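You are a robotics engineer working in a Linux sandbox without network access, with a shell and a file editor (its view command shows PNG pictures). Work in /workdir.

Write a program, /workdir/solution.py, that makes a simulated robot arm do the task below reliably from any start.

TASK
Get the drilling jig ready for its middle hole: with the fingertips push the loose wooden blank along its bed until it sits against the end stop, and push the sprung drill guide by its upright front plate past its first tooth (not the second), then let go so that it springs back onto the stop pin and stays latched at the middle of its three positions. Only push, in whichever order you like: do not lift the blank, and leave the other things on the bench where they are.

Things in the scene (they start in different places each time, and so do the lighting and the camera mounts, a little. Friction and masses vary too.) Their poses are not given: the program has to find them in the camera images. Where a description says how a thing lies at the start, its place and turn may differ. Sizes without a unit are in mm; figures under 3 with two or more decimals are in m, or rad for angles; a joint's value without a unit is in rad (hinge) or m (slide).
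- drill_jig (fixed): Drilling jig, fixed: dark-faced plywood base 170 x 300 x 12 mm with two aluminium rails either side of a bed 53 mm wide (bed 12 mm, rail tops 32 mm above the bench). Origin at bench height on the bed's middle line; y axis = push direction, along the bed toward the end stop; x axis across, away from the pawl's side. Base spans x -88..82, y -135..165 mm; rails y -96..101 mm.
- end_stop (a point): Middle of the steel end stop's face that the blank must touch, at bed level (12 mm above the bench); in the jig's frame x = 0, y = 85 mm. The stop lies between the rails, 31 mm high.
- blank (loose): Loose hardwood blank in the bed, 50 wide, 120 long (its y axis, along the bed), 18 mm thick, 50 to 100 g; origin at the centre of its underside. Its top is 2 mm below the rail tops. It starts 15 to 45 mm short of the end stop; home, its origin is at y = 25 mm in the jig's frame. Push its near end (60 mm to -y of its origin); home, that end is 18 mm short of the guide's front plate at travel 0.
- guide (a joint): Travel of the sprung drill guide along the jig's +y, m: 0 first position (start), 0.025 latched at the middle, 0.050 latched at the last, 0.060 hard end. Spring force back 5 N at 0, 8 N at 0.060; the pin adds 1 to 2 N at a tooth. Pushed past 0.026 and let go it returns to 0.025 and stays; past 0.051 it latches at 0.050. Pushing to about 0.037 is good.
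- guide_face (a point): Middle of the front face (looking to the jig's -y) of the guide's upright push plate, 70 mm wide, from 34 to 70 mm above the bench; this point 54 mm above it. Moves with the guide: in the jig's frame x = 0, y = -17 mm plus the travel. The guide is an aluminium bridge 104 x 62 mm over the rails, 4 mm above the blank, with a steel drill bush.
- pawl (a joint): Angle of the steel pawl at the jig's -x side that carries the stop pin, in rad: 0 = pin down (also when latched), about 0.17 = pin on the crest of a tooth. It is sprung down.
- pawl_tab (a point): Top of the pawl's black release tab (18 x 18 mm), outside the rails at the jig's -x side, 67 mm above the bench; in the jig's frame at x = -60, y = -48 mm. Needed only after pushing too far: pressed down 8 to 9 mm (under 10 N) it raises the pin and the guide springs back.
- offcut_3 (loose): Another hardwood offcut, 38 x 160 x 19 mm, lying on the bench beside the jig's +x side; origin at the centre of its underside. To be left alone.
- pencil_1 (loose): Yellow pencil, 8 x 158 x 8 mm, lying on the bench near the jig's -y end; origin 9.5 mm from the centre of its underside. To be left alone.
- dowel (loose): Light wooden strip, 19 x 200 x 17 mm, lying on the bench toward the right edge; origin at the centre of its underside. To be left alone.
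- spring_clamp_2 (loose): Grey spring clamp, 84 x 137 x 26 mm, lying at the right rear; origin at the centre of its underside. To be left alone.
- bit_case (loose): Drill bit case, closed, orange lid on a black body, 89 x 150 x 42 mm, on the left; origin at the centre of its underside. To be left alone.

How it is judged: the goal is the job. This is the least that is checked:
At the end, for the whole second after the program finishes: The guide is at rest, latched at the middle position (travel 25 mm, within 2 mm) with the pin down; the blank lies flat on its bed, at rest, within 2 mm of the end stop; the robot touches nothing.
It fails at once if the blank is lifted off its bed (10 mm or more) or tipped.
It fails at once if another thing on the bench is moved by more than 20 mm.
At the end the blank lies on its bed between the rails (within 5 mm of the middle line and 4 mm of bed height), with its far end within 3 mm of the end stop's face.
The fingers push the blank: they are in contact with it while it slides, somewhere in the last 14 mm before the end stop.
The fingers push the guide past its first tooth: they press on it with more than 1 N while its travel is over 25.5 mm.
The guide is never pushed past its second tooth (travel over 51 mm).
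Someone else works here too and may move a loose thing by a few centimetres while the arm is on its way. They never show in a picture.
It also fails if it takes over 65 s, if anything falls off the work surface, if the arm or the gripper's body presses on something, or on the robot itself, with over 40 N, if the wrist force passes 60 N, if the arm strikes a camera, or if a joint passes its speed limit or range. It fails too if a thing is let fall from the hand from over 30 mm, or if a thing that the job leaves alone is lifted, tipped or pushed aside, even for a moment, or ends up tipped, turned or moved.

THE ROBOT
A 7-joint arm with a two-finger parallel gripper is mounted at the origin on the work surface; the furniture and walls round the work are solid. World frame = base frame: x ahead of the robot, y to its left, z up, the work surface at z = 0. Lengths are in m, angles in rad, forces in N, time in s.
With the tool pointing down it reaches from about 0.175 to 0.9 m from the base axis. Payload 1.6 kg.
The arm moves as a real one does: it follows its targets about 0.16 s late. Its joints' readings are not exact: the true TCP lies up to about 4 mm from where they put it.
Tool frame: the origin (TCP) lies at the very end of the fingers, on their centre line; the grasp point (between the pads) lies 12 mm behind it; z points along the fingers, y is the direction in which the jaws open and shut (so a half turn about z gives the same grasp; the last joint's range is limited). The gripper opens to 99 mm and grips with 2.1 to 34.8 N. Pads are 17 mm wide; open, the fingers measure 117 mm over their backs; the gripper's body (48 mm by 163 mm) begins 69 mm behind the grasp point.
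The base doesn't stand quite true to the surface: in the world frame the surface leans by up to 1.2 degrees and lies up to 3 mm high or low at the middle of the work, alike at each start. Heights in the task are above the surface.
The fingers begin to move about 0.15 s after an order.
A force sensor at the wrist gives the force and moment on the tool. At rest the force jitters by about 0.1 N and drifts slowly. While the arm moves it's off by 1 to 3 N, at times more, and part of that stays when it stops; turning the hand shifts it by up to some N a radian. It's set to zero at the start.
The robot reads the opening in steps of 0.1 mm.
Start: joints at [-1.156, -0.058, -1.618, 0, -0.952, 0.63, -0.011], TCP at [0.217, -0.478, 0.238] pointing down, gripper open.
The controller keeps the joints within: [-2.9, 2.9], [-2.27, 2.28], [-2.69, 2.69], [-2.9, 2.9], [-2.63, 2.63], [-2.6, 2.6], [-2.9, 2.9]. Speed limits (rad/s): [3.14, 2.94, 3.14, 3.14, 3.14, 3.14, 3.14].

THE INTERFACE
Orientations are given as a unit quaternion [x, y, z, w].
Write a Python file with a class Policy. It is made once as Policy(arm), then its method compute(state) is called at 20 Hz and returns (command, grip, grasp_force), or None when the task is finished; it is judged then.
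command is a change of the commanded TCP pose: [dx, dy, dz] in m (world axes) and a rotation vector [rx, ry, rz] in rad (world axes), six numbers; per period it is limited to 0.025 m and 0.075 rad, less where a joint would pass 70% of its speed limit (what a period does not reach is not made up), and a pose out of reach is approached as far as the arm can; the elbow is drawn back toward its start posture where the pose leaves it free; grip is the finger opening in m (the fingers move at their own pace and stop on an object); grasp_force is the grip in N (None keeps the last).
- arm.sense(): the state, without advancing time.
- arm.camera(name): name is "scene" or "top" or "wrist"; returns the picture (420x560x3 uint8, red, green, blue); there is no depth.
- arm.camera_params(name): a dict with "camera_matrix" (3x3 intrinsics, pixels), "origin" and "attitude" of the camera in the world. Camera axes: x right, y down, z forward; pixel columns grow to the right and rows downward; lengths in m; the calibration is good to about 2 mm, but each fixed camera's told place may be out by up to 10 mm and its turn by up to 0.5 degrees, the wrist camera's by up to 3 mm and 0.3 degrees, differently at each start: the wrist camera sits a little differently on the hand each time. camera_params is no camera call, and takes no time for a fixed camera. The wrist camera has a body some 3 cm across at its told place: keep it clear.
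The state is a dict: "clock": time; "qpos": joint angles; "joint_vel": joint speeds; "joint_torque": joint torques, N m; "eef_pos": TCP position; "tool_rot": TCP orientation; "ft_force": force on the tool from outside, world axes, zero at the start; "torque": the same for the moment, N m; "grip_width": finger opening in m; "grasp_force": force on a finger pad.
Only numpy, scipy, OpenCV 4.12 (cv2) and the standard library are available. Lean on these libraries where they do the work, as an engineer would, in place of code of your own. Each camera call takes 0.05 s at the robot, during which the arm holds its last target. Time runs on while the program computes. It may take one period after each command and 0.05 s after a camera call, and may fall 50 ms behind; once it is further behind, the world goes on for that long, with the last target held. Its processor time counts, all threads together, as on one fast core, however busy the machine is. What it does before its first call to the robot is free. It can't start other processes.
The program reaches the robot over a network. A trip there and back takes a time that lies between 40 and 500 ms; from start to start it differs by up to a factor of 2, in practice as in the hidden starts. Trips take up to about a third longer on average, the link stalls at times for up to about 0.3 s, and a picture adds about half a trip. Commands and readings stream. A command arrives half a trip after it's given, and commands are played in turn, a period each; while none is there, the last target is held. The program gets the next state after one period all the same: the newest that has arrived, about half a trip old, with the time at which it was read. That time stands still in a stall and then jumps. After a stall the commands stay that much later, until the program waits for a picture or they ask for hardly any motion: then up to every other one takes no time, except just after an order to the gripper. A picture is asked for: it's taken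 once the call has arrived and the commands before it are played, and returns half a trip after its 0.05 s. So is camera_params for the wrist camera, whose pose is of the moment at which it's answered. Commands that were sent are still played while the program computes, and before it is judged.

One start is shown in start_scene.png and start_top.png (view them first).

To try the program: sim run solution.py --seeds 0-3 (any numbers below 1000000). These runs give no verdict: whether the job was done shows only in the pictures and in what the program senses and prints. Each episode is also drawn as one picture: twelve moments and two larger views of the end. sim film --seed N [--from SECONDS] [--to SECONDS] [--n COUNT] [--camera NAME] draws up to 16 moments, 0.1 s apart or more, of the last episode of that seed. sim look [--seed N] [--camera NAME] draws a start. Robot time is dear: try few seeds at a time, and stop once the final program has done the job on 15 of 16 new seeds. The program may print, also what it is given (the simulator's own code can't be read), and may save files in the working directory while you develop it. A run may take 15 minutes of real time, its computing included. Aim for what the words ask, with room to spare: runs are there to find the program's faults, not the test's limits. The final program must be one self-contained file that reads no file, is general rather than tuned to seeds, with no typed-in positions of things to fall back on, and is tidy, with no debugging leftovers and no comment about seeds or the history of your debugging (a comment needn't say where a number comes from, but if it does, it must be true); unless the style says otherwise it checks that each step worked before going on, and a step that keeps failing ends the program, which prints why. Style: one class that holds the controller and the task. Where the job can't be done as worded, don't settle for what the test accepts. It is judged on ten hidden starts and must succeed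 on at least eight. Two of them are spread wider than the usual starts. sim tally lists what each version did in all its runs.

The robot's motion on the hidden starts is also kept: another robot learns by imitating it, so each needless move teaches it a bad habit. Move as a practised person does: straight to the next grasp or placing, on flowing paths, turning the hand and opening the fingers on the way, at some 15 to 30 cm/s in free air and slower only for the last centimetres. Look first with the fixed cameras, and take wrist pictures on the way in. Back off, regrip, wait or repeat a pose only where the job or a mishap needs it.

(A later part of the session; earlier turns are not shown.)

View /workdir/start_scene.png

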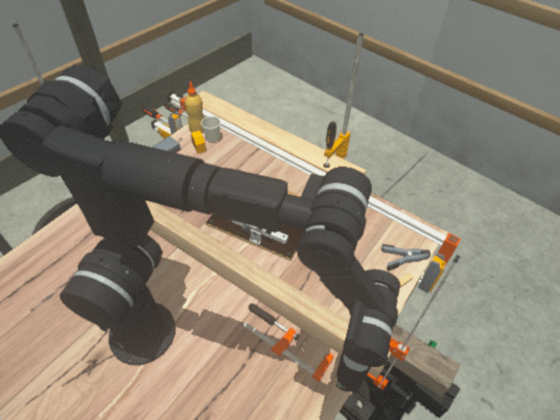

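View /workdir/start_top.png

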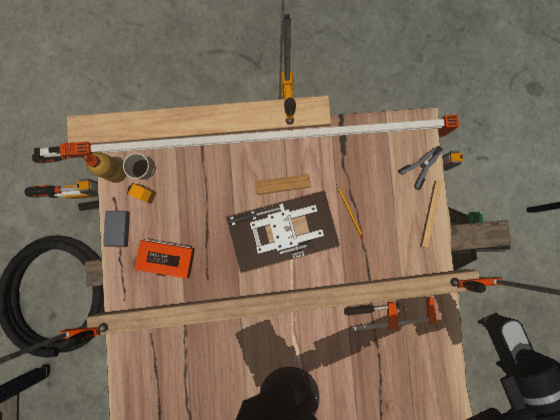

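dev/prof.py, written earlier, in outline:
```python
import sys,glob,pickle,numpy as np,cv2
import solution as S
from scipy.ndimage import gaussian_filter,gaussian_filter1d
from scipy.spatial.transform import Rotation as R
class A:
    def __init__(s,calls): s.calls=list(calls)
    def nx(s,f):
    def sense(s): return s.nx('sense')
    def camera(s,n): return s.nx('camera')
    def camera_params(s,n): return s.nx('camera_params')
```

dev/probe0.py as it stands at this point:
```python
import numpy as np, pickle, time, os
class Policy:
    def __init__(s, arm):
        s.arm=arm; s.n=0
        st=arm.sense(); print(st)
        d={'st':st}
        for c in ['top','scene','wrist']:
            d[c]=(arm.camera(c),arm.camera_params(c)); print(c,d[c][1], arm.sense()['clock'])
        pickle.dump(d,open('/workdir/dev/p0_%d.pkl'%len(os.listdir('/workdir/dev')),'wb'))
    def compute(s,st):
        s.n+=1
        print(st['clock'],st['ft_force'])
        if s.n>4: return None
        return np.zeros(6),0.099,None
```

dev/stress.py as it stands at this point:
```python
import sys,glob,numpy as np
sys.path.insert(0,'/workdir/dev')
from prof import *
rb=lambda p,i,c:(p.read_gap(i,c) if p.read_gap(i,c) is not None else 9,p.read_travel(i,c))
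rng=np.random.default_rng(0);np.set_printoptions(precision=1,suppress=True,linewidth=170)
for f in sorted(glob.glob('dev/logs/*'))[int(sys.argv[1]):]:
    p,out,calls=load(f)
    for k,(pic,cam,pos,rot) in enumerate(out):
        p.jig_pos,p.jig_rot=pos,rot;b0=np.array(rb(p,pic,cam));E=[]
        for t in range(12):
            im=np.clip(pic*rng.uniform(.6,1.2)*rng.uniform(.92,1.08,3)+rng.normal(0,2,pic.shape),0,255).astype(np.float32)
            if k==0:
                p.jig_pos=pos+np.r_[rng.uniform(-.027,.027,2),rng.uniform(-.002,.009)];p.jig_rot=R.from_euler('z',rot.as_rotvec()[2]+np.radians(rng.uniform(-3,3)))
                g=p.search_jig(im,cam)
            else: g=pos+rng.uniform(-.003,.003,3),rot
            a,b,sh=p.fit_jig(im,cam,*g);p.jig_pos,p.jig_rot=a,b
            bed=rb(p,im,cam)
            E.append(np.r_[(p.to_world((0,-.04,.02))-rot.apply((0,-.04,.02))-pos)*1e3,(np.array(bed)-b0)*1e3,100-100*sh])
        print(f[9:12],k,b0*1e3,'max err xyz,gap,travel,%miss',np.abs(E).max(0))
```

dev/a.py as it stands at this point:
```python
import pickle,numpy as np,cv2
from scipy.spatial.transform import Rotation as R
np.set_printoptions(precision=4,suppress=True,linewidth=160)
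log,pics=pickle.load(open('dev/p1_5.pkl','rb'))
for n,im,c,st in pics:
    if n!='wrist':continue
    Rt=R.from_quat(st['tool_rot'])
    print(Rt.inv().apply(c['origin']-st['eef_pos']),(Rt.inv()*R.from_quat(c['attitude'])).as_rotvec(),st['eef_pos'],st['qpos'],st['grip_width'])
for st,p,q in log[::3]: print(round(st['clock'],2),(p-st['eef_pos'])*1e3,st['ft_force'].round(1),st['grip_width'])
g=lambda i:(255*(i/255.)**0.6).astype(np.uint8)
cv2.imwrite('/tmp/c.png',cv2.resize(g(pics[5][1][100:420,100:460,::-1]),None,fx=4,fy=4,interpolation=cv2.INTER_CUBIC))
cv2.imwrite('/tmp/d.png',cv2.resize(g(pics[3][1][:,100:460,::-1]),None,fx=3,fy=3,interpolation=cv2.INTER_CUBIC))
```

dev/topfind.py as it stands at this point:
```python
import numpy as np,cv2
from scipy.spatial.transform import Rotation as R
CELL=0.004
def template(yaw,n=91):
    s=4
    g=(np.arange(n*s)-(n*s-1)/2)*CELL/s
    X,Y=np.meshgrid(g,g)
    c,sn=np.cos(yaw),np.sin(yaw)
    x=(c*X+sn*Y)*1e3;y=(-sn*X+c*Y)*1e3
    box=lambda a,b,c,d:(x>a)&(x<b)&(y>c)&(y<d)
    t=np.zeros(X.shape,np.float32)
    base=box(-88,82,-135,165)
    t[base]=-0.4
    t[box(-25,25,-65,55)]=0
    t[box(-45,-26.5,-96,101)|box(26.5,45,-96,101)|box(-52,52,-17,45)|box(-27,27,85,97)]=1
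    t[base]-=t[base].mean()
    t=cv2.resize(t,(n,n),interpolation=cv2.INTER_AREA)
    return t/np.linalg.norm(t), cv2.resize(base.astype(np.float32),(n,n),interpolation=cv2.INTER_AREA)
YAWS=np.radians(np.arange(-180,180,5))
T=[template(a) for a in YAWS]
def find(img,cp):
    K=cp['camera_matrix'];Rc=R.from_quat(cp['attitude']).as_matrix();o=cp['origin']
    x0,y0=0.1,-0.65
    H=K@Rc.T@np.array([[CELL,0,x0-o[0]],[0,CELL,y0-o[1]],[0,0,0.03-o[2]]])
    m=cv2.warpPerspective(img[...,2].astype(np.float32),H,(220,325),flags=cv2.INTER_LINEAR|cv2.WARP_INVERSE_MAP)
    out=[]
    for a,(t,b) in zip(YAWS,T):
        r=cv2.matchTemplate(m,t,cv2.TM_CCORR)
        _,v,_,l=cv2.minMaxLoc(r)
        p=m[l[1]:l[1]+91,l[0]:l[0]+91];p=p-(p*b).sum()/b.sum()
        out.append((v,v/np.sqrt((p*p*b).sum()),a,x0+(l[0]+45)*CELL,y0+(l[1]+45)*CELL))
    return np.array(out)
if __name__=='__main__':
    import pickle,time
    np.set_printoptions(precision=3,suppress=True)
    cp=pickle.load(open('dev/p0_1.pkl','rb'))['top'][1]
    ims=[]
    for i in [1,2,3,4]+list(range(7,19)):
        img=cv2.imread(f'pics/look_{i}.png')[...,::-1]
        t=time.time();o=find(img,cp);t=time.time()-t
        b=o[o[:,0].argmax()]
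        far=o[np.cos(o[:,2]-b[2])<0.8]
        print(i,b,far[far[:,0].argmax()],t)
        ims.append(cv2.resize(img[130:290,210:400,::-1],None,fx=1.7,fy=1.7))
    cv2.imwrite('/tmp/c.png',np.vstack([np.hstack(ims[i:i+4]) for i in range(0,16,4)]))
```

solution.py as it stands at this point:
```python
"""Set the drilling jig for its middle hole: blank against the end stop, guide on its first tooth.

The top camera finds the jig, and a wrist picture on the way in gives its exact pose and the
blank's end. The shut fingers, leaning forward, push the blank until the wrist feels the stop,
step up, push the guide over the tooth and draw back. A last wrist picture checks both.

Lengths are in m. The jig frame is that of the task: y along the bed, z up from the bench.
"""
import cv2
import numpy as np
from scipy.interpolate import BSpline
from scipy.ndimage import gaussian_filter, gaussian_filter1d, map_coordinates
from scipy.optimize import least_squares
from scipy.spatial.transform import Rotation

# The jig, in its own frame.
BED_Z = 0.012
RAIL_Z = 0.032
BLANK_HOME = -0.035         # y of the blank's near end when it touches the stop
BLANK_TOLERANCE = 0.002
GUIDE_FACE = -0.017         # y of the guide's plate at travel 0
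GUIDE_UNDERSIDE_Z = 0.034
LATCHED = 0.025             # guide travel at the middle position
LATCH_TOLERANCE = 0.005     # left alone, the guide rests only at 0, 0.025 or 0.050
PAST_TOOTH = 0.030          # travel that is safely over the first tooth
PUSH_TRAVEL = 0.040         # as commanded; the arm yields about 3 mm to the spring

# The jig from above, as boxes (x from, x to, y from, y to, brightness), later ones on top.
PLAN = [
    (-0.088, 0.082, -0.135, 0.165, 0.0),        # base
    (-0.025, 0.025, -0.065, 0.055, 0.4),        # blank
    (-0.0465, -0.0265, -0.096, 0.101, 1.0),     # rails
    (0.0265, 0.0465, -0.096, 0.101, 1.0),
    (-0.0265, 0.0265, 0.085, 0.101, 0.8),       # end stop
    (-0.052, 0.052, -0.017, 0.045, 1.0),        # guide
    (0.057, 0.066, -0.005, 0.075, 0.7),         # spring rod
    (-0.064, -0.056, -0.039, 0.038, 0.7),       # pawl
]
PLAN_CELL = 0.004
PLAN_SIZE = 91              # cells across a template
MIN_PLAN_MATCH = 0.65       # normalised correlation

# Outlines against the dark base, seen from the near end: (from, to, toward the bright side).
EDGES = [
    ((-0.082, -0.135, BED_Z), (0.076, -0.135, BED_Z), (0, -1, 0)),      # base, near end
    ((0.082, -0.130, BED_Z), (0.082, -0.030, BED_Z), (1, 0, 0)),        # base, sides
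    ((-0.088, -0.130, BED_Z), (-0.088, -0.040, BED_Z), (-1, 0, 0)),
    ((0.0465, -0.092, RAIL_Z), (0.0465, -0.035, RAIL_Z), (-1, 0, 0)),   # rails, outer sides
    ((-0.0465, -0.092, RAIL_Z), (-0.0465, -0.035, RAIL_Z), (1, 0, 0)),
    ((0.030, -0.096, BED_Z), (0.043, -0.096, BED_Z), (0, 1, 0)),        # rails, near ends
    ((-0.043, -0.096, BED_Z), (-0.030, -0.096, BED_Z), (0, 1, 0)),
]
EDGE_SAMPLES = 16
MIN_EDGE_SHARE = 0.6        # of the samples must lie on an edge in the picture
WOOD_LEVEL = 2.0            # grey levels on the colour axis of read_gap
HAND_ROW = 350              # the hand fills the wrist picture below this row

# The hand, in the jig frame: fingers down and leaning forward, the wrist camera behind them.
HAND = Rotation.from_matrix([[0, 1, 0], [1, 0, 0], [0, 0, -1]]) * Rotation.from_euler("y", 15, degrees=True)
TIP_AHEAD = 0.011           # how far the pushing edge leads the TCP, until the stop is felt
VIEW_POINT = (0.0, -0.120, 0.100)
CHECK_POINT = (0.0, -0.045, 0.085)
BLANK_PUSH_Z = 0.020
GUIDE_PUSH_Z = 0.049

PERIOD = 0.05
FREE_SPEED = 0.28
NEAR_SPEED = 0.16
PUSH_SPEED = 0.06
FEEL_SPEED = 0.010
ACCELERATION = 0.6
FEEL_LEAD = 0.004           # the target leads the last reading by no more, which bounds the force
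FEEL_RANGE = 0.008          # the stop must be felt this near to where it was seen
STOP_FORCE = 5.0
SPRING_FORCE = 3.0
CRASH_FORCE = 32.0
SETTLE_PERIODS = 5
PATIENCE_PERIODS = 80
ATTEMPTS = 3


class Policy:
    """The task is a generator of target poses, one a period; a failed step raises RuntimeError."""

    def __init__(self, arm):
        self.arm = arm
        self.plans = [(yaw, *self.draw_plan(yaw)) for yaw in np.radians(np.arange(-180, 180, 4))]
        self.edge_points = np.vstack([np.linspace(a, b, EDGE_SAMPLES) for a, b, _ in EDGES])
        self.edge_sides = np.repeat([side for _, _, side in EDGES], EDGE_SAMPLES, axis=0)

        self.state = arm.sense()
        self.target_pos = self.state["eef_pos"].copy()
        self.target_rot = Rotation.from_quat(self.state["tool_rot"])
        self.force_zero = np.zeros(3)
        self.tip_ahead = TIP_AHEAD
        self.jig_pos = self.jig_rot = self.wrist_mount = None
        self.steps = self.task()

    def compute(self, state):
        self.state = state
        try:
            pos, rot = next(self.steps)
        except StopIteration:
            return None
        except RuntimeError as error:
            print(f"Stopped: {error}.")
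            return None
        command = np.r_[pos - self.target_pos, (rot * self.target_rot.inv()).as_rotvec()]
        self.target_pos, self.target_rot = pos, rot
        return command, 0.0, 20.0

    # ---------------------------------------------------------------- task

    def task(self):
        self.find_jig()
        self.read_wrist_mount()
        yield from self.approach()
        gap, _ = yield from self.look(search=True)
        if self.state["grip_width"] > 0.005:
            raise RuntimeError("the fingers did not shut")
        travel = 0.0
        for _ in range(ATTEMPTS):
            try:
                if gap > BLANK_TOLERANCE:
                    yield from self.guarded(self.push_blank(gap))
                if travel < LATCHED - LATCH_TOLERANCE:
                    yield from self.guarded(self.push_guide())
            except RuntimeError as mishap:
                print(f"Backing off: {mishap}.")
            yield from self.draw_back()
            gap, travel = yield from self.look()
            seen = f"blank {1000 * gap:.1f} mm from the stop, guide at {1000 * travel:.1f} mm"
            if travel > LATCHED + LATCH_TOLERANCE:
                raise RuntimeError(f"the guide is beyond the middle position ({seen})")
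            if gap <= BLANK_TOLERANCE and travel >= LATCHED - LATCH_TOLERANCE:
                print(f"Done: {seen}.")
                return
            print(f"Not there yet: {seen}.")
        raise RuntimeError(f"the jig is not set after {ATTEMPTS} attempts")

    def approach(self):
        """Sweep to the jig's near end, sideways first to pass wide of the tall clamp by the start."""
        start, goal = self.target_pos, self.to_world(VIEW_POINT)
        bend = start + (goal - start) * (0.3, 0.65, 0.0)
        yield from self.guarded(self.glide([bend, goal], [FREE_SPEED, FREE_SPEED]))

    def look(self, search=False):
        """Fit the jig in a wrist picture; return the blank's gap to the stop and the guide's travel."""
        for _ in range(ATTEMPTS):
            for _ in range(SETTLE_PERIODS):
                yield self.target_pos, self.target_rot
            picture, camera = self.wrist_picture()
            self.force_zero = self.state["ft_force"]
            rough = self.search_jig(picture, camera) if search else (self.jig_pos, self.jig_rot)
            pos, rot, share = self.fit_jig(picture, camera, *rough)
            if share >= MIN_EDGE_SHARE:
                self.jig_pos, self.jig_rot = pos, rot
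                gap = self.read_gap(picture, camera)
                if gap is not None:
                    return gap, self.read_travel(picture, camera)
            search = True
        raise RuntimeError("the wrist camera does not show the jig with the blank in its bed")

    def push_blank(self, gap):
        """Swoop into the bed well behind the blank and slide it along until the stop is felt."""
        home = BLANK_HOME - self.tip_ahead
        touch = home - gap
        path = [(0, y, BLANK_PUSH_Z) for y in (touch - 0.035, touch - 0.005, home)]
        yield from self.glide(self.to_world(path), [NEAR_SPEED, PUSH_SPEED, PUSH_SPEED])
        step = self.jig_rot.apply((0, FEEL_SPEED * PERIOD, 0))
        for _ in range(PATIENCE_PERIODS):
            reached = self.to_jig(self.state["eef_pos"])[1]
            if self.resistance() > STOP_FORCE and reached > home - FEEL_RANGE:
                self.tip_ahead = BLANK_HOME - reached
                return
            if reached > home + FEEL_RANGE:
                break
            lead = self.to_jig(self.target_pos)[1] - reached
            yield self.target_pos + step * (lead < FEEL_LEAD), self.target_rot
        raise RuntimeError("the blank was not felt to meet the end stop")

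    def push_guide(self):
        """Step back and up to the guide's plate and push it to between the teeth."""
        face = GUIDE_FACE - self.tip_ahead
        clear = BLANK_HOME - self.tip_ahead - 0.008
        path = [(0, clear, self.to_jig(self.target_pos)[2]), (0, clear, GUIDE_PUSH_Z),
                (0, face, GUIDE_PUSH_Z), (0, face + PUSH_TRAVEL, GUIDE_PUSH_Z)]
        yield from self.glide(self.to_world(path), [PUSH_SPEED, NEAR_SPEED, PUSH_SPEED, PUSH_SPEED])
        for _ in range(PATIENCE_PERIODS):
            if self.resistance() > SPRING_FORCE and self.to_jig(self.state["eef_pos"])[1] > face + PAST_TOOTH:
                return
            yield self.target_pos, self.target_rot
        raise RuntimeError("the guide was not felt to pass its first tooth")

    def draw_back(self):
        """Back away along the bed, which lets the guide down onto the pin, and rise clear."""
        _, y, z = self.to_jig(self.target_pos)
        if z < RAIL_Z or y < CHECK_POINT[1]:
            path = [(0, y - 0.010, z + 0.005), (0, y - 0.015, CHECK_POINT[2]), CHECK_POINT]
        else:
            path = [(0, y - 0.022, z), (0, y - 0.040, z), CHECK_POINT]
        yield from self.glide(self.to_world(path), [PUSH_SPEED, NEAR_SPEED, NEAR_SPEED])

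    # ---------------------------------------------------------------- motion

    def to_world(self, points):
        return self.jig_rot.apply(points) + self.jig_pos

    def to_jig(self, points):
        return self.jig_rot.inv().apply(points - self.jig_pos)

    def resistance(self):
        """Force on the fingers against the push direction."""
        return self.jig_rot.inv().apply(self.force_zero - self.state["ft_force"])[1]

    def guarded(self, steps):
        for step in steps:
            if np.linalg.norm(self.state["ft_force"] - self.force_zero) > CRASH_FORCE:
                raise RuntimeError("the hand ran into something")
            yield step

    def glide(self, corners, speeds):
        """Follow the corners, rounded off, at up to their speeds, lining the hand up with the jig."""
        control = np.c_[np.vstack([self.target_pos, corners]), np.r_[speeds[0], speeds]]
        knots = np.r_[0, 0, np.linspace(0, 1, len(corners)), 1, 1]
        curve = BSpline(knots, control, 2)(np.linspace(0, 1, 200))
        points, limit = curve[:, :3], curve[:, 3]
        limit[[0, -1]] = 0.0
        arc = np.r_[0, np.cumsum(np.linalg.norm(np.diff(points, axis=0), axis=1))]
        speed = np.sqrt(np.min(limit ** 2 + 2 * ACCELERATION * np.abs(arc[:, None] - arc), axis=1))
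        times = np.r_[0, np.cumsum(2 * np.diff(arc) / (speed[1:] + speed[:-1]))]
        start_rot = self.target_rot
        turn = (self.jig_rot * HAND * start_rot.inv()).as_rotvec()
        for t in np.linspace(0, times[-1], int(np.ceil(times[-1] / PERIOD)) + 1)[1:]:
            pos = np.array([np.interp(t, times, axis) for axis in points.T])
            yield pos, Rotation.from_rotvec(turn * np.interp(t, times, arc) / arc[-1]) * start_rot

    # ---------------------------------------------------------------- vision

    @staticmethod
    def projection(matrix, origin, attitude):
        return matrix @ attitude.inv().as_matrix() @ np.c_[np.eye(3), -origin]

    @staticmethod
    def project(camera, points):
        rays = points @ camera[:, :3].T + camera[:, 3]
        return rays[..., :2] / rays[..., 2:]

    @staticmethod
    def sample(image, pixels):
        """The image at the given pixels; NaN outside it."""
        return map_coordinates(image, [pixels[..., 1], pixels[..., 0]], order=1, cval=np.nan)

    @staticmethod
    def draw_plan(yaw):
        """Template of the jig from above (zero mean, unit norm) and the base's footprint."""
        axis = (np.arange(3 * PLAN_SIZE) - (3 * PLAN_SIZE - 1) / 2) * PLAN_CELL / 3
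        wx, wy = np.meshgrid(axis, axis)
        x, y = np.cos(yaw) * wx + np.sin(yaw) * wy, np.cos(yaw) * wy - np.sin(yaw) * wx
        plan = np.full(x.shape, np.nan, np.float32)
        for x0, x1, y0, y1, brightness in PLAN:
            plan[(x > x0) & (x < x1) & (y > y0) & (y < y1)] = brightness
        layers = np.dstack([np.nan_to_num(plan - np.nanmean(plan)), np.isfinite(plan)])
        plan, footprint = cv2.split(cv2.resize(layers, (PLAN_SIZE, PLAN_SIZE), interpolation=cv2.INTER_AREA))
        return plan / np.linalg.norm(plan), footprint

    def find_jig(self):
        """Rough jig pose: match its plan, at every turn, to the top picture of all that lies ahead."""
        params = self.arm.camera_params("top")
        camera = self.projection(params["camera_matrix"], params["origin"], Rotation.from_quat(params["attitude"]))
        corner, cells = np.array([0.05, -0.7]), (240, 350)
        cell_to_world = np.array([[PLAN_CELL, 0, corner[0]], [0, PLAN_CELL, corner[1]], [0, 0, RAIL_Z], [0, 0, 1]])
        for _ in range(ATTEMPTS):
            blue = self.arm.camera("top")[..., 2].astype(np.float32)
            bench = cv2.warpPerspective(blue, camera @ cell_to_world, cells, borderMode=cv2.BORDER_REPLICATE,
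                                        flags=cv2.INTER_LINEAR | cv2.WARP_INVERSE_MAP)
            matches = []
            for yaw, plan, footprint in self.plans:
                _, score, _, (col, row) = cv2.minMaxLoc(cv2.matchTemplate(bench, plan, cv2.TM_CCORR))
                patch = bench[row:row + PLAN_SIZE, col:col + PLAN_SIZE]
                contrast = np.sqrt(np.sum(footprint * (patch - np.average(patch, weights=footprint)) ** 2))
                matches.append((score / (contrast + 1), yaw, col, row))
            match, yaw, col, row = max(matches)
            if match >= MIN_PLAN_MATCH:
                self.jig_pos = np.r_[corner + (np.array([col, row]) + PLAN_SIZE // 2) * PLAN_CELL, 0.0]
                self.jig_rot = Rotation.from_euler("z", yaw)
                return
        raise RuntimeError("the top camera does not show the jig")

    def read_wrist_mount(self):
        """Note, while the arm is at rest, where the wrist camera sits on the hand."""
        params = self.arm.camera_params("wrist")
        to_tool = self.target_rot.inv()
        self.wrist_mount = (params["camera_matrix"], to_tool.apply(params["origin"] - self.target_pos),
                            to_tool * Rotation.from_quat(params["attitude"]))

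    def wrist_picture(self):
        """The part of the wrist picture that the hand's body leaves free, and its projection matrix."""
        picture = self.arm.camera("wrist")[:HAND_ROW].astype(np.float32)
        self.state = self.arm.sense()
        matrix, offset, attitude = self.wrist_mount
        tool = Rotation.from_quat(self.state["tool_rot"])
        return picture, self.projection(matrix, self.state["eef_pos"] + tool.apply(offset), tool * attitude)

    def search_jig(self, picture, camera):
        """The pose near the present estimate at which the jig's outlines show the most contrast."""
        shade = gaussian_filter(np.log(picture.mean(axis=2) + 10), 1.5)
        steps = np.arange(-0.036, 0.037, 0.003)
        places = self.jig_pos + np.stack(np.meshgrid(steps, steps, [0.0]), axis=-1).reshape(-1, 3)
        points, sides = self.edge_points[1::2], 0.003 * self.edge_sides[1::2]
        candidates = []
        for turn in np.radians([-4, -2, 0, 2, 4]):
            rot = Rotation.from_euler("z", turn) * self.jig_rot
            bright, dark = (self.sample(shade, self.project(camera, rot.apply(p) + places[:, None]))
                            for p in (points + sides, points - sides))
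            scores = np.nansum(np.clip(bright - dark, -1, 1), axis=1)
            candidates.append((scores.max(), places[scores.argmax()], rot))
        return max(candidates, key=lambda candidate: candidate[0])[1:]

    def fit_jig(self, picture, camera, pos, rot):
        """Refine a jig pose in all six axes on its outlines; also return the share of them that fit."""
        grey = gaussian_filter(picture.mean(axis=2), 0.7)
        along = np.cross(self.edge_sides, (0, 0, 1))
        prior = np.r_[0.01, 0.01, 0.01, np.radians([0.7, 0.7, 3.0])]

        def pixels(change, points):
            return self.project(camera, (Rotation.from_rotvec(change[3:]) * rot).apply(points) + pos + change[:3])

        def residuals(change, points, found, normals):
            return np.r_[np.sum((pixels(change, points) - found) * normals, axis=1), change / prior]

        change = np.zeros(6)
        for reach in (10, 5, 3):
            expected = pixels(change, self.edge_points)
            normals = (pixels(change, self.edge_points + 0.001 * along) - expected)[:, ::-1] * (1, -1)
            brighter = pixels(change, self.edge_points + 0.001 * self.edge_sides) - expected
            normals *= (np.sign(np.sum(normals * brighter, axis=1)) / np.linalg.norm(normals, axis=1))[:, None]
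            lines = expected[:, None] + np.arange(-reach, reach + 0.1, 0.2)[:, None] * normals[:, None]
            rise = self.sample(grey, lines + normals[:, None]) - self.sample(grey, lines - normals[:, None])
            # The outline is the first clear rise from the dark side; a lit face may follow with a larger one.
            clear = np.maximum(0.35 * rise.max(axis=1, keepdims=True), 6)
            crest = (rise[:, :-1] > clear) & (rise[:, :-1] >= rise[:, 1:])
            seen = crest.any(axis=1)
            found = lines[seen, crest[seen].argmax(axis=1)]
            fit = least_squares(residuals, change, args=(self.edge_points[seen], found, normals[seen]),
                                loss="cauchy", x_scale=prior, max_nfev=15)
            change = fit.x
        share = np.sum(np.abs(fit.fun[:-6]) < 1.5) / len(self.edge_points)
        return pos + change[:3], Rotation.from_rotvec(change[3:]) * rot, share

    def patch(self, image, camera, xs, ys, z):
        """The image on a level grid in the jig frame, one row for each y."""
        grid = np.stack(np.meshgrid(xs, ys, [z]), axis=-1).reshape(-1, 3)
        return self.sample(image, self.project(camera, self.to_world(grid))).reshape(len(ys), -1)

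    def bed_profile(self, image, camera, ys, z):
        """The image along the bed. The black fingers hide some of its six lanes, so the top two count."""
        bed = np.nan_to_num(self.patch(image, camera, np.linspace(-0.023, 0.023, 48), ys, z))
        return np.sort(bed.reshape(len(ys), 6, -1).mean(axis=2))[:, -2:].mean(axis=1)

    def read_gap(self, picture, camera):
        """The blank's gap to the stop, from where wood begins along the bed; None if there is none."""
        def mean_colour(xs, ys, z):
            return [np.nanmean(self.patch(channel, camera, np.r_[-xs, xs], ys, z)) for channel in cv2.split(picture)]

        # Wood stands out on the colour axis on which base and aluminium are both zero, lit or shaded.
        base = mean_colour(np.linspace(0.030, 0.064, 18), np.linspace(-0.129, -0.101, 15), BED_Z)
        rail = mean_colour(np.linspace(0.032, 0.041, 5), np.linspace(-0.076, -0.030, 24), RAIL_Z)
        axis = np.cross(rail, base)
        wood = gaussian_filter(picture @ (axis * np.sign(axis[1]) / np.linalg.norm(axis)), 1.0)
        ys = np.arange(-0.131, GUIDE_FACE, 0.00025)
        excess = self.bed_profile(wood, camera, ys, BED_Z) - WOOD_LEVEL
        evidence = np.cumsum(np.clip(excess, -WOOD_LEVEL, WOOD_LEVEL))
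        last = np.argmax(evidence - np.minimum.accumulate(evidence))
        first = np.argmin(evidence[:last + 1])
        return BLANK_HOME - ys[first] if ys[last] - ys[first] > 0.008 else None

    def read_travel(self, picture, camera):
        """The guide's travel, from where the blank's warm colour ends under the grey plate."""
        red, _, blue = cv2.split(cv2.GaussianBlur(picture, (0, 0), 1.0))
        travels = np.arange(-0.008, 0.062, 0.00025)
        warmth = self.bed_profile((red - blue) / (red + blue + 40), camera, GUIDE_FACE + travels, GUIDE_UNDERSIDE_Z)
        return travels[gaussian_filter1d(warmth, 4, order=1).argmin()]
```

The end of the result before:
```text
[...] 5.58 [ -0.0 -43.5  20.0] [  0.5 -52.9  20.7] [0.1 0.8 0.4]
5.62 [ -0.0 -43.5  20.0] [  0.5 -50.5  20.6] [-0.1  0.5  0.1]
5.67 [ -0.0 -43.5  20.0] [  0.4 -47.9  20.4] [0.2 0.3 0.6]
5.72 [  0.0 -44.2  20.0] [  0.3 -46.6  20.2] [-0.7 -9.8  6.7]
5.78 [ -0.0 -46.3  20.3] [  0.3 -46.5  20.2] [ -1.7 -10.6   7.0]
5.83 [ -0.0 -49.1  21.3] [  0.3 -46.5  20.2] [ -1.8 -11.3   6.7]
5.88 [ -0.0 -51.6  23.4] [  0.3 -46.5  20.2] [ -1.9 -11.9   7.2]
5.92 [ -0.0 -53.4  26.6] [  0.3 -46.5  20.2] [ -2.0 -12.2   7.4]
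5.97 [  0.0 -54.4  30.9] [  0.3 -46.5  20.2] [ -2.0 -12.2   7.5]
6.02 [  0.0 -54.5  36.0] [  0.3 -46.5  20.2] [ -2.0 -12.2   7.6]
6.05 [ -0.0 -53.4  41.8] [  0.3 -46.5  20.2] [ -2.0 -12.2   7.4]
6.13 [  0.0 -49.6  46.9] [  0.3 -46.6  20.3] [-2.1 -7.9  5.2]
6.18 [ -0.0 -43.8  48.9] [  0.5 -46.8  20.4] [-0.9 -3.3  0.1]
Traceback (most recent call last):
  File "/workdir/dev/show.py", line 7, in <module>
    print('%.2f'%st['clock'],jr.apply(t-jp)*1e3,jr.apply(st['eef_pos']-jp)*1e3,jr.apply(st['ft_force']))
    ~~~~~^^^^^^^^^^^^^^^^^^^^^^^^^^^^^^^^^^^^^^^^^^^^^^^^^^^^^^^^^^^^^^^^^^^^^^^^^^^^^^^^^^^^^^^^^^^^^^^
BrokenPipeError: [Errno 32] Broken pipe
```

```bash
cd /workdir; python3 - <<'E'
s=open('solution.py').read()
s=s.replace("BLANK_PUSH_Z = 0.020\nGUIDE_PUSH_Z = 0.049","BLANK_PUSH_Z = 0.0225\nGUIDE_PUSH_Z = 0.051")
s=s.replace('''        """Swoop into the bed well behind the blank and slide it along until the stop is felt."""''','''        """Swoop into the bed and slide the blank along until the stop is felt.

        The fingers come down well behind the blank, in case it has been moved since the picture.
        """''')
s=s.replace('''        path = [(0, y, BLANK_PUSH_Z) for y in (touch - 0.035, touch - 0.005, home)]
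        yield from self.glide(self.to_world(path), [NEAR_SPEED, PUSH_SPEED, PUSH_SPEED])
''','''        land = min(touch - 0.035, LANDING)
        path = [(0, y, BLANK_PUSH_Z) for y in (land, land + 0.030, touch, home + SEAT)]
        yield from self.glide(self.to_world(path), [NEAR_SPEED, SLIDE_SPEED, PUSH_SPEED, PUSH_SPEED])
''')
s=s.replace("CHECK_POINT = (0.0, -0.045, 0.085)\n","CHECK_POINT = (0.0, -0.045, 0.085)\nLANDING = -0.115            # y at or behind which the fingers come down\nSEAT = 0.002                # the push aims this far beyond the stop; the arm yields\n")
s=s.replace("NEAR_SPEED = 0.16\n","NEAR_SPEED = 0.18\nSLIDE_SPEED = 0.11\n")
open('solution.py','w').write(s)
E
cat solution.py dev/wrap.txt > dev/run.py; sim run dev/run.py --seeds 7-12
cat > dev/dist.py <<'E'
import sys,glob,numpy as np
sys.path.insert(0,'/workdir/dev')
from prof import *
rows=[]
for f in sorted(glob.glob('dev/logs/*')):
    p,out,calls=load(f);cp=calls[1][2];top=calls[2][2].astype(np.float32)
    cam=p.projection(cp['camera_matrix'],cp['origin'],R.from_quat(cp['attitude']))
    xs,ys=np.arange(-.15,.15,.002),np.arange(-.25,.0,.001)
    p.jig_pos,p.jig_rot=p.top
    a=np.dstack([p.patch(c,cam,xs,ys,.02) for c in cv2.split(top)])
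    pic,cam,p.jig_pos,p.jig_rot=out[0]
    b=np.dstack([p.patch(c,cam,xs,ys,.02) for c in cv2.split(pic)])
    im=np.nan_to_num(np.vstack([a,b]))[...,::-1].astype(np.uint8);im=np.hstack([im[:250],im[250:]]).copy()
    cv2.putText(im,f[9:12],(2,15),0,.5,(255,255,255));rows.append(im)
while len(rows)%5: rows.append(rows[0]*0)
cv2.imwrite('/tmp/c.png',np.vstack([np.hstack(rows[i:i+5]) for i in range(0,len(rows),5)]))
E
python3 dev/dist.py
```

View /tmp/c.png

```text
seed 7: ran (9.45 s, 0.07 s of it while the program computed)
  peaks (forces smoothed over 0.04 s; joint_speed as a share of its limit): {'wrist_N': 10.88, 'joint_speed': 0.24}
  printed:
    fit t=3.16 [498.5 -34.5  -4.9] [ 0.8  0.  -8.8] share 1.00 moved [ 0.5  5.5 -4.9]
    gap 18.5 tip 11.0
    fit t=8.06 [496.3 -35.7  -4.3] [ 1.3  0.  -8.7] share 0.99 moved [-2.1 -1.2  0.7]
    gap -0.3 tip 11.3
    Done: blank -0.3 mm from the stop, guide at 25.5 mm.
    /workdir/dev/logs/008_1688.pkl
seed 8: ran (9.67 s, 0.07 s of it while the program computed)
  peaks (forces smoothed over 0.04 s; joint_speed as a share of its limit): {'wrist_N': 11.49, 'joint_speed': 0.19}
  printed:
    fit t=3.54 [483.1  90.1  -3.3] [ 0.7 -0.1 18.4] share 1.00 moved [ 5.1 10.1 -3.3]
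    gap 33.7 tip 11.0
    fit t=8.30 [481.4  88.5  -2.9] [ 1.1 -0.  18.5] share 0.94 moved [-1.7 -1.5  0.5]
    gap -0.0 tip 11.0
    Done: blank -0.0 mm from the stop, guide at 26.3 mm.
    /workdir/dev/logs/007_1691.pkl
seed 9: ran (10.75 s, 0.07 s of it while the program computed)
  peaks (forces smoothed over 0.04 s; joint_speed as a share of its limit): {'wrist_N': 11.25, 'joint_speed': 0.21}
  printed:
    fit t=3.62 [576.6 -57.8  -6.3] [ 0.8 -0.   6.5] share 1.00 moved [-9.4 -1.8 -6.3]
    gap 27.0 tip 11.0
    fit t=9.32 [575.  -58.6  -5.8] [1.  0.1 6.6] share 1.00 moved [-1.6 -0.8  0.5]
    gap -0.3 tip 9.7
    Done: blank -0.3 mm from the stop, guide at 24.5 mm.
    /workdir/dev/logs/010_1693.pkl
seed 10: ran (10.24 s, 0.12 s of it while the program computed)
  peaks (forces smoothed over 0.04 s; joint_speed as a share of its limit): {'wrist_N': 11.17, 'joint_speed': 0.18}
  printed:
    fit t=3.34 [497.4 -34.   -7.3] [ 0.7 -0.3 14.7] share 1.00 moved [ 3.4  2.  -7.3]
    gap 44.5 tip 11.0
    fit t=8.84 [495.7 -35.   -6.2] [ 1.3 -0.3 14.8] share 0.96 moved [-1.7 -1.1  1.1]
    gap 0.5 tip 12.3
    Done: blank 0.5 mm from the stop, guide at 25.8 mm.
    /workdir/dev/logs/009_1689.pkl
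seed 11: ran (9.38 s, 0.05 s of it while the program computed)
  peaks (forces smoothed over 0.04 s; joint_speed as a share of its limit): {'wrist_N': 14.55, 'joint_speed': 0.3}
  printed:
    fit t=2.98 [506.5 -79.9  -7.2] [  0.1   0.2 -18.6] share 1.00 moved [16.5  8.1 -7.2]
    gap 17.0 tip 11.0
    fit t=7.98 [504.5 -80.2  -5.9] [  1.3   0.4 -18.4] share 0.96 moved [-1.9 -0.2  1.3]
    gap -0.0 tip 13.4
    Done: blank -0.0 mm from the stop, guide at 25.5 mm.
    /workdir/dev/logs/011_1720.pkl
seed 12: ran (10.37 s, 0.05 s of it while the program computed)
  peaks (forces smoothed over 0.04 s; joint_speed as a share of its limit): {'wrist_N': 12.27, 'joint_speed': 0.26}
  printed:
    fit t=3.67 [513.8  48.8  -2.9] [  0.5  -0.2 -11.4] share 1.00 moved [ 3.8 -7.2 -2.9]
    gap 38.2 tip 11.0
    fit t=8.96 [510.8  47.8  -2.5] [  1.1  -0.  -11.2] share 0.99 moved [-3.  -1.   0.4]
    gap -0.0 tip 10.1
    Done: blank -0.0 mm from the stop, guide at 25.8 mm.
    /workdir/dev/logs/012_1723.pkl
seed 7 drawn, picture: /workdir/pics/film_15_7.png
seed 8 drawn, picture: /workdir/pics/film_15_8.png
seed 9 drawn, picture: /workdir/pics/film_15_9.png
seed 10 drawn, picture: /workdir/pics/film_15_10.png
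seed 11 drawn, picture: /workdir/pics/film_15_11.png
seed 12 drawn, picture: /workdir/pics/film_15_12.png
6 run
```

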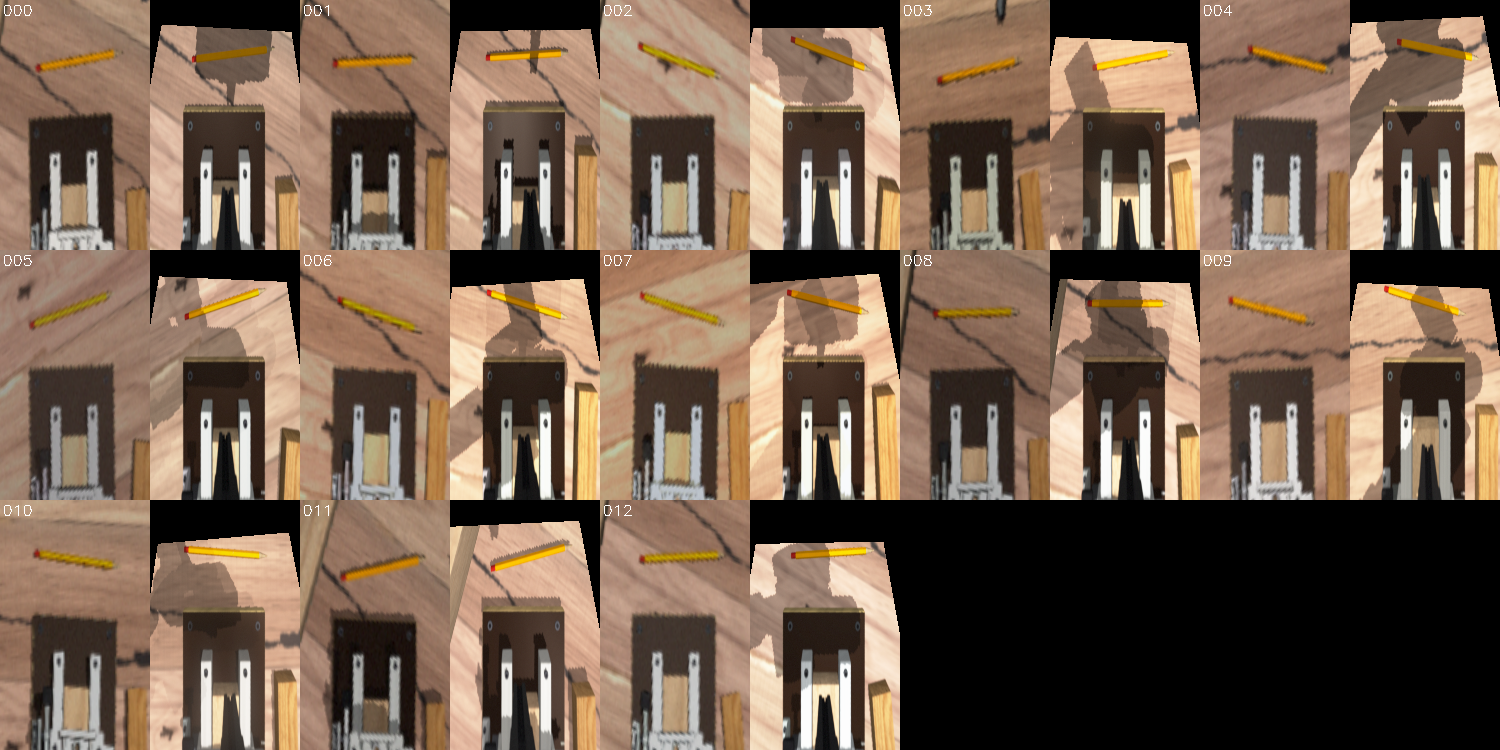

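```bash
cd /workdir; for s in $(seq 200 229); do sim look --seed $s --camera top >/dev/null; done; cat > dev/toptest.py <<'E'
import sys,glob,pickle,numpy as np,cv2
sys.path.insert(0,'/workdir')
src=open('solution.py').read().replace("            match, yaw, col, row = max(matches)\n","            match, yaw, col, row = max(matches); self.matches=matches\n")
g={};exec(src,g)
d=pickle.load(open('dev/p0_1.pkl','rb'))
class A:
    def sense(s): return d['st']
    def camera(s,n): return s.im
    def camera_params(s,n): return d['top'][1]
a=A();p=g['Policy'](a);rng=np.random.default_rng(0)
def run(im):
    a.im=im
    try:p.find_jig()
    except RuntimeError: pass
    m=np.array(p.matches);b=m[m[:,0].argmax()];o=m[np.cos(m[:,1]-b[1])<.8,0].max();return b,o
for i in [1,2,3,4]+list(range(7,49)):
    im=cv2.imread(f'pics/look_{i}.png')[...,::-1];b,o=run(im);pos=p.jig_pos;S=[]
    for k in range(4):
        t=rng.uniform(0,6.3);v,u=np.mgrid[:420,:560];c=np.array([295-pos[1]*350,200-(pos[0]-.55)*350])+rng.uniform(-25,25,2)
        sh=np.where((u-c[0])*np.cos(t)+(v-c[1])*np.sin(t)>0,.5,1)
        b2,o2=run((im*sh[...,None]).astype(np.uint8));S.append((b2[0],b2[0]-o2,np.abs(b2[2:]-b[2:]).max()*4,abs(np.degrees(b2[1]-b[1]))))
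    S=np.array(S);print(i,pos[:2].round(3),'yaw %4.0f match %.2f other %.2f | shadow: min match %.2f min margin %.2f shift %d mm %d deg'%(np.degrees(b[1]),b[0],o,S[:,0].min(),S[:,1].min(),S[:,2].max(),S[:,3].max()))
E
python3 dev/toptest.py
```

```text
1 [ 0.53  -0.056] yaw  -12 match 0.88 other 0.74 | shadow: min match 0.78 min margin 0.09 shift 0 mm 3 deg
2 [ 0.606 -0.024] yaw   12 match 0.87 other 0.70 | shadow: min match 0.79 min margin 0.15 shift 0 mm 0 deg
3 [ 0.554 -0.004] yaw  -16 match 0.83 other 0.69 | shadow: min match 0.73 min margin 0.07 shift 0 mm 3 deg
4 [0.546 0.024] yaw   16 match 0.88 other 0.74 | shadow: min match 0.67 min margin 0.08 shift 4 mm 3 deg
7 [0.51  0.128] yaw  -16 match 0.89 other 0.72 | shadow: min match 0.78 min margin 0.11 shift 4 mm 0 deg
8 [0.562 0.004] yaw   -4 match 0.86 other 0.71 | shadow: min match 0.73 min margin 0.11 shift 0 mm 0 deg
9 [0.486 0.18 ] yaw   20 match 0.88 other 0.70 | shadow: min match 0.70 min margin 0.11 shift 0 mm 0 deg
10 [0.522 0.   ] yaw   -8 match 0.91 other 0.75 | shadow: min match 0.79 min margin 0.08 shift 4 mm 0 deg
11 [0.486 0.104] yaw   20 match 0.92 other 0.74 | shadow: min match 0.81 min margin 0.12 shift 0 mm 0 deg
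12 [ 0.59 -0.06] yaw    4 match 0.86 other 0.69 | shadow: min match 0.74 min margin 0.09 shift 4 mm 0 deg
13 [ 0.514 -0.004] yaw   16 match 0.90 other 0.77 | shadow: min match 0.76 min margin 0.07 shift 0 mm 0 deg
14 [ 0.494 -0.076] yaw  -20 match 0.89 other 0.71 | shadow: min match 0.73 min margin 0.13 shift 0 mm 0 deg
15 [0.522 0.068] yaw  -12 match 0.87 other 0.73 | shadow: min match 0.71 min margin 0.06 shift 0 mm 0 deg
16 [ 0.558 -0.024] yaw   -8 match 0.90 other 0.77 | shadow: min match 0.72 min margin 0.09 shift 0 mm 0 deg
17 [0.498 0.12 ] yaw   28 match 0.89 other 0.73 | shadow: min match 0.74 min margin 0.10 shift 0 mm 0 deg
18 [ 0.51 -0.1 ] yaw  -16 match 0.90 other 0.71 | shadow: min match 0.67 min margin 0.12 shift 0 mm 0 deg
19 [ 0.542 -0.056] yaw    4 match 0.88 other 0.71 | shadow: min match 0.73 min margin 0.12 shift 0 mm 0 deg
20 [0.486 0.044] yaw  -20 match 0.85 other 0.70 | shadow: min match 0.64 min margin 0.10 shift 0 mm 0 deg
21 [0.486 0.136] yaw   12 match 0.89 other 0.76 | shadow: min match 0.78 min margin 0.11 shift 4 mm 0 deg
22 [ 0.526 -0.024] yaw   -8 match 0.87 other 0.70 | shadow: min match 0.73 min margin 0.13 shift 0 mm 0 deg
23 [0.542 0.2  ] yaw   -8 match 0.86 other 0.71 | shadow: min match 0.75 min margin 0.11 shift 0 mm 0 deg
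24 [ 0.558 -0.164] yaw  -12 match 0.87 other 0.74 | shadow: min match 0.75 min margin 0.09 shift 0 mm 4 deg
25 [0.538 0.136] yaw   -4 match 0.88 other 0.71 | shadow: min match 0.75 min margin 0.15 shift 0 mm 0 deg
26 [ 0.51 -0.04] yaw   -8 match 0.88 other 0.71 | shadow: min match 0.79 min margin 0.13 shift 0 mm 0 deg
27 [0.562 0.004] yaw   28 match 0.90 other 0.74 | shadow: min match 0.72 min margin 0.09 shift 0 mm 0 deg
28 [ 0.538 -0.024] yaw    4 match 0.90 other 0.74 | shadow: min match 0.75 min margin 0.11 shift 0 mm 0 deg
29 [0.502 0.024] yaw   12 match 0.91 other 0.74 | shadow: min match 0.75 min margin 0.12 shift 0 mm 0 deg
30 [0.482 0.016] yaw   12 match 0.84 other 0.69 | shadow: min match 0.72 min margin 0.12 shift 0 mm 0 deg
31 [ 0.554 -0.052] yaw   16 match 0.84 other 0.70 | shadow: min match 0.69 min margin 0.09 shift 0 mm 3 deg
32 [ 0.538 -0.04 ] yaw    4 match 0.87 other 0.73 | shadow: min match 0.71 min margin 0.09 shift 4 mm 0 deg
33 [ 0.514 -0.116] yaw   24 match 0.88 other 0.75 | shadow: min match 0.68 min margin 0.06 shift 4 mm 0 deg
34 [0.53  0.008] yaw   20 match 0.90 other 0.75 | shadow: min match 0.73 min margin 0.11 shift 0 mm 0 deg
35 [0.514 0.032] yaw    4 match 0.87 other 0.71 | shadow: min match 0.74 min margin 0.09 shift 0 mm 4 deg
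36 [0.538 0.064] yaw  -12 match 0.89 other 0.76 | shadow: min match 0.74 min margin 0.10 shift 4 mm 0 deg
37 [0.542 0.024] yaw   16 match 0.88 other 0.72 | shadow: min match 0.80 min margin 0.09 shift 0 mm 0 deg
38 [ 0.566 -0.032] yaw   24 match 0.87 other 0.71 | shadow: min match 0.71 min margin 0.12 shift 0 mm 0 deg
39 [ 0.522 -0.008] yaw   24 match 0.89 other 0.73 | shadow: min match 0.76 min margin 0.11 shift 0 mm 0 deg
40 [0.494 0.052] yaw   16 match 0.88 other 0.73 | shadow: min match 0.71 min margin 0.09 shift 0 mm 0 deg
41 [0.534 0.076] yaw   24 match 0.88 other 0.75 | shadow: min match 0.75 min margin 0.07 shift 0 mm 0 deg
42 [0.518 0.068] yaw   -8 match 0.85 other 0.69 | shadow: min match 0.72 min margin 0.10 shift 4 mm 0 deg
43 [ 0.526 -0.14 ] yaw  -16 match 0.89 other 0.75 | shadow: min match 0.76 min margin 0.11 shift 0 mm 0 deg
44 [ 0.502 -0.056] yaw   -8 match 0.90 other 0.76 | shadow: min match 0.79 min margin 0.10 shift 0 mm 0 deg
45 [0.578 0.008] yaw   12 match 0.86 other 0.71 | shadow: min match 0.71 min margin 0.08 shift 4 mm 3 deg
46 [ 0.522 -0.08 ] yaw    0 match 0.90 other 0.74 | shadow: min match 0.74 min margin 0.11 shift 0 mm 0 deg
47 [0.562 0.144] yaw    0 match 0.88 other 0.73 | shadow: min match 0.74 min margin 0.11 shift 4 mm 0 deg
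48 [0.502 0.044] yaw    4 match 0.88 other 0.71 | shadow: min match 0.75 min margin 0.09 shift 0 mm 4 deg
```

```bash
cd /workdir; sed -i 's/MIN_PLAN_MATCH = 0.65/MIN_PLAN_MATCH = 0.55/' solution.py; cat > dev/clear.py <<'E'
import sys,pickle,numpy as np
sys.path.insert(0,'/workdir');import solution as S
from scipy.spatial.transform import Rotation as R
d=pickle.load(open('dev/p0_1.pkl','rb'))
class A:
    def sense(s): return d['st']
p=S.Policy(A());p0,r0=p.target_pos,p.target_rot
ang=np.linspace(0,6.28,12)
pts=[(x,y,z) for x in(-.024,.024) for y in np.linspace(-.082,.082,9) for z in(-.081,-.15)]+[(0,y,z) for y in(-.012,.012) for z in (0,-.04)]+[(-.075+.02*np.cos(a),.02*np.sin(a),z) for a in ang for z in(-.135,-.18)]+[(.05*np.cos(a),.05*np.sin(a),z) for a in ang for z in(-.17,-.22,-.3)]
pts=np.array(pts)
def seg(P,xy,h,r): return (np.hypot(np.hypot(*(P[:,:2]-xy).T),np.maximum(P[:,2]-h,0))-r).min()
for x,y in [(.46,-.12),(.47,-.2),(.55,-.2),(.62,-.2),(.45,.1)]:
  for yaw in(-35,0,35):
    p.target_pos,p.target_rot=p0,r0;p.jig_pos=np.array([x,y,0]);p.jig_rot=R.from_euler('z',yaw,degrees=True);m=[];prev=r0;w=0
    T=list(p.approach());n=len(T);p.target_pos,p.target_rot=T[-1]
    T+=list(p.glide(p.to_world([(0,-.126,.0225),(0,-.09,.0225),(0,-.04,.0225)]),[.1]*3))
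    for q,r in T:
        P=r.apply(pts)+q;bx=.29-.1226*P[:,1];w=max(w,(r*prev.inv()).magnitude());prev=r
        m.append((seg(P,(.346,-.447),.275,.018),seg(P,(.354,-.536),.6,.012),np.hypot(np.maximum(abs(P[:,0]-bx+.005)-.028,0),np.maximum(P[:,2]-.085,0)).min()))
    print(x,y,yaw,'handle,bar,beam mm',(np.min(m,0)*1e3).round(),'turn/period %.3f'%w,'%.1f s'%(n/20))
E
python3 dev/clear.py
```

```text
0.46 -0.12 -35 handle,bar,beam mm [33. 72. 10.] turn/period 0.042 1.8 s
0.46 -0.12 0 handle,bar,beam mm [20. 53. 33.] turn/period 0.018 1.9 s
0.46 -0.12 35 handle,bar,beam mm [32. 43. 80.] turn/period 0.010 2.0 s
0.47 -0.2 -35 handle,bar,beam mm [ 5. 64. 10.] turn/period 0.048 1.6 s
0.47 -0.2 0 handle,bar,beam mm [ 9. 26. 33.] turn/period 0.020 1.7 s
0.47 -0.2 35 handle,bar,beam mm [ 7. 24. 80.] turn/period 0.011 1.9 s
0.55 -0.2 -35 handle,bar,beam mm [-12.  44.  46.] turn/period 0.042 1.8 s
0.55 -0.2 0 handle,bar,beam mm [  7.  16. 100.] turn/period 0.017 1.9 s
0.55 -0.2 35 handle,bar,beam mm [ -5.  16. 115.] turn/period 0.010 2.1 s
0.62 -0.2 -35 handle,bar,beam mm [ 14.  31. 101.] turn/period 0.036 1.9 s
0.62 -0.2 0 handle,bar,beam mm [  1.   9. 114.] turn/period 0.015 2.1 s
0.62 -0.2 35 handle,bar,beam mm [ -7.  11. 124.] turn/period 0.008 2.4 s
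0.45 0.1 -35 handle,bar,beam mm [41. 75. 10.] turn/period 0.028 2.4 s
0.45 0.1 0 handle,bar,beam mm [40. 69. 49.] turn/period 0.013 2.5 s
0.45 0.1 35 handle,bar,beam mm [39. 63. 97.] turn/period 0.007 2.6 s
```

```bash
cd /workdir; python3 -c "
import pickle,cv2,numpy as np
log,pics=pickle.load(open('dev/p1_5.pkl','rb'))
z=lambda i,u,v:cv2.resize(pics[i][1][v:v+100,u:u+100,::-1],None,fx=7,fy=7,interpolation=cv2.INTER_CUBIC)
cv2.imwrite('/tmp/c.png',np.hstack([z(0,440,230),z(6,335,270)]))"
```

View /tmp/c.png

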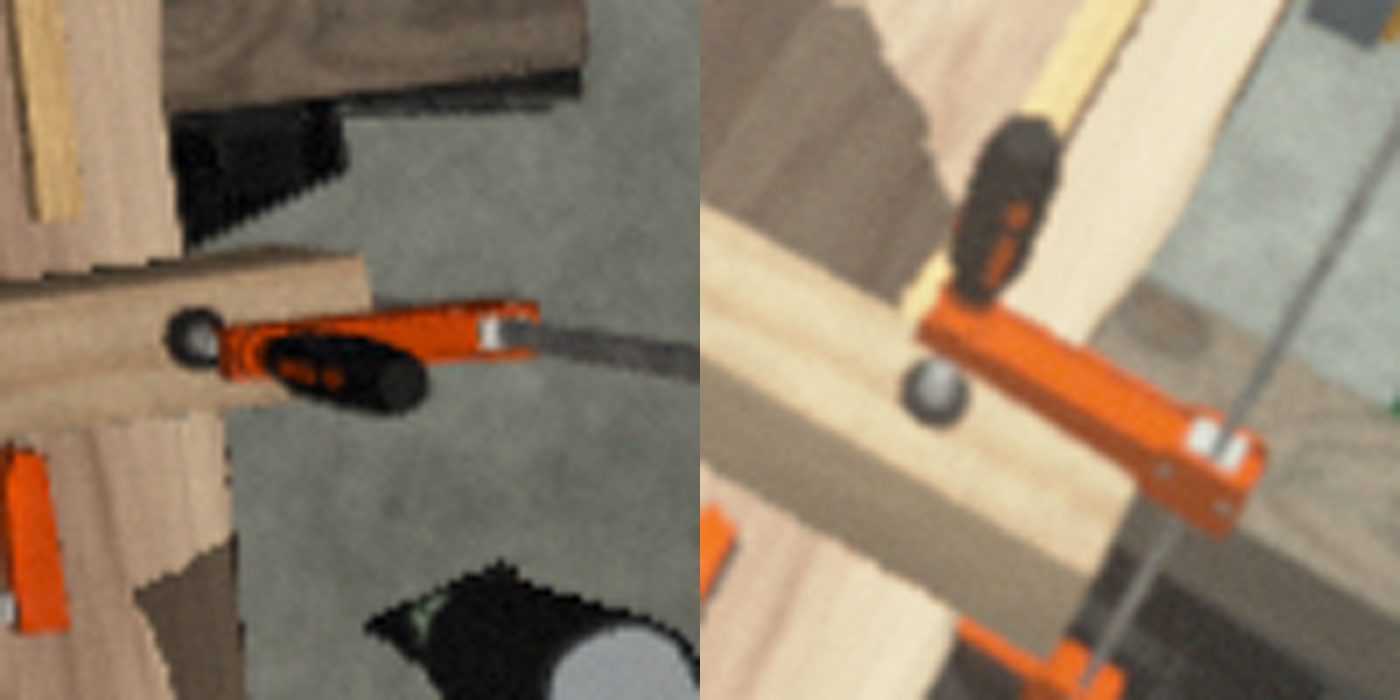

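```bash
cd /workdir; python3 - <<'E'
s=open('solution.py').read()
i=s.index("    def approach(");j=s.index("    def look(")
s=s[:i]+'''    def approach(self):
        """Sweep to the jig's near end in one arc, which passes wide of the tall clamp by the start."""
        start, goal = self.target_pos, self.to_world(VIEW_POINT)
        bend = start + (0.15 * (goal[0] - start[0]), max(0.65 * (goal[1] - start[1]), CLAMP_BERTH), 0.0)
        yield from self.guarded(self.glide([bend, goal], [FREE_SPEED, FREE_SPEED]))

'''+s[j:]
s=s.replace("LANDING = ","CLAMP_BERTH = 0.22          # the first move heads at least this far to the left before it bends\nLANDING = ",1)
open('solution.py','w').write(s)
E
sed -i 's/(.46,-.12),(.47,-.2),(.55,-.2),(.62,-.2),(.45,.1)/(.49,-.12),(.5,-.2),(.55,-.2),(.62,-.2),(.53,-.05),(.47,.1)/' dev/clear.py; python3 dev/clear.py
```

```text
0.49 -0.12 -35 handle,bar,beam mm [40. 75. 10.] turn/period 0.037 1.9 s
0.49 -0.12 0 handle,bar,beam mm [39. 69. 62.] turn/period 0.016 2.0 s
0.49 -0.12 35 handle,bar,beam mm [39. 62. 98.] turn/period 0.009 2.2 s
0.5 -0.2 -35 handle,bar,beam mm [15. 75. 10.] turn/period 0.040 1.8 s
0.5 -0.2 0 handle,bar,beam mm [20. 69. 62.] turn/period 0.017 1.9 s
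0.5 -0.2 35 handle,bar,beam mm [39. 60. 99.] turn/period 0.010 2.1 s
0.55 -0.2 -35 handle,bar,beam mm [21. 75. 46.] turn/period 0.037 1.9 s
0.55 -0.2 0 handle,bar,beam mm [29. 66. 94.] turn/period 0.015 2.1 s
0.55 -0.2 35 handle,bar,beam mm [ 38.  57. 107.] turn/period 0.009 2.3 s
0.62 -0.2 -35 handle,bar,beam mm [25. 72. 94.] turn/period 0.033 2.1 s
0.62 -0.2 0 handle,bar,beam mm [ 36.  62. 107.] turn/period 0.014 2.3 s
0.62 -0.2 35 handle,bar,beam mm [ 37.  53. 116.] turn/period 0.008 2.5 s
0.53 -0.05 -35 handle,bar,beam mm [39. 75. 44.] turn/period 0.033 2.1 s
0.53 -0.05 0 handle,bar,beam mm [39. 68. 93.] turn/period 0.014 2.2 s
0.53 -0.05 35 handle,bar,beam mm [ 38.  61. 107.] turn/period 0.008 2.5 s
0.47 0.1 -35 handle,bar,beam mm [43. 75. 11.] turn/period 0.027 2.5 s
0.47 0.1 0 handle,bar,beam mm [42. 73. 69.] turn/period 0.012 2.5 s
0.47 0.1 35 handle,bar,beam mm [ 42.  68. 101.] turn/period 0.007 2.7 s
```

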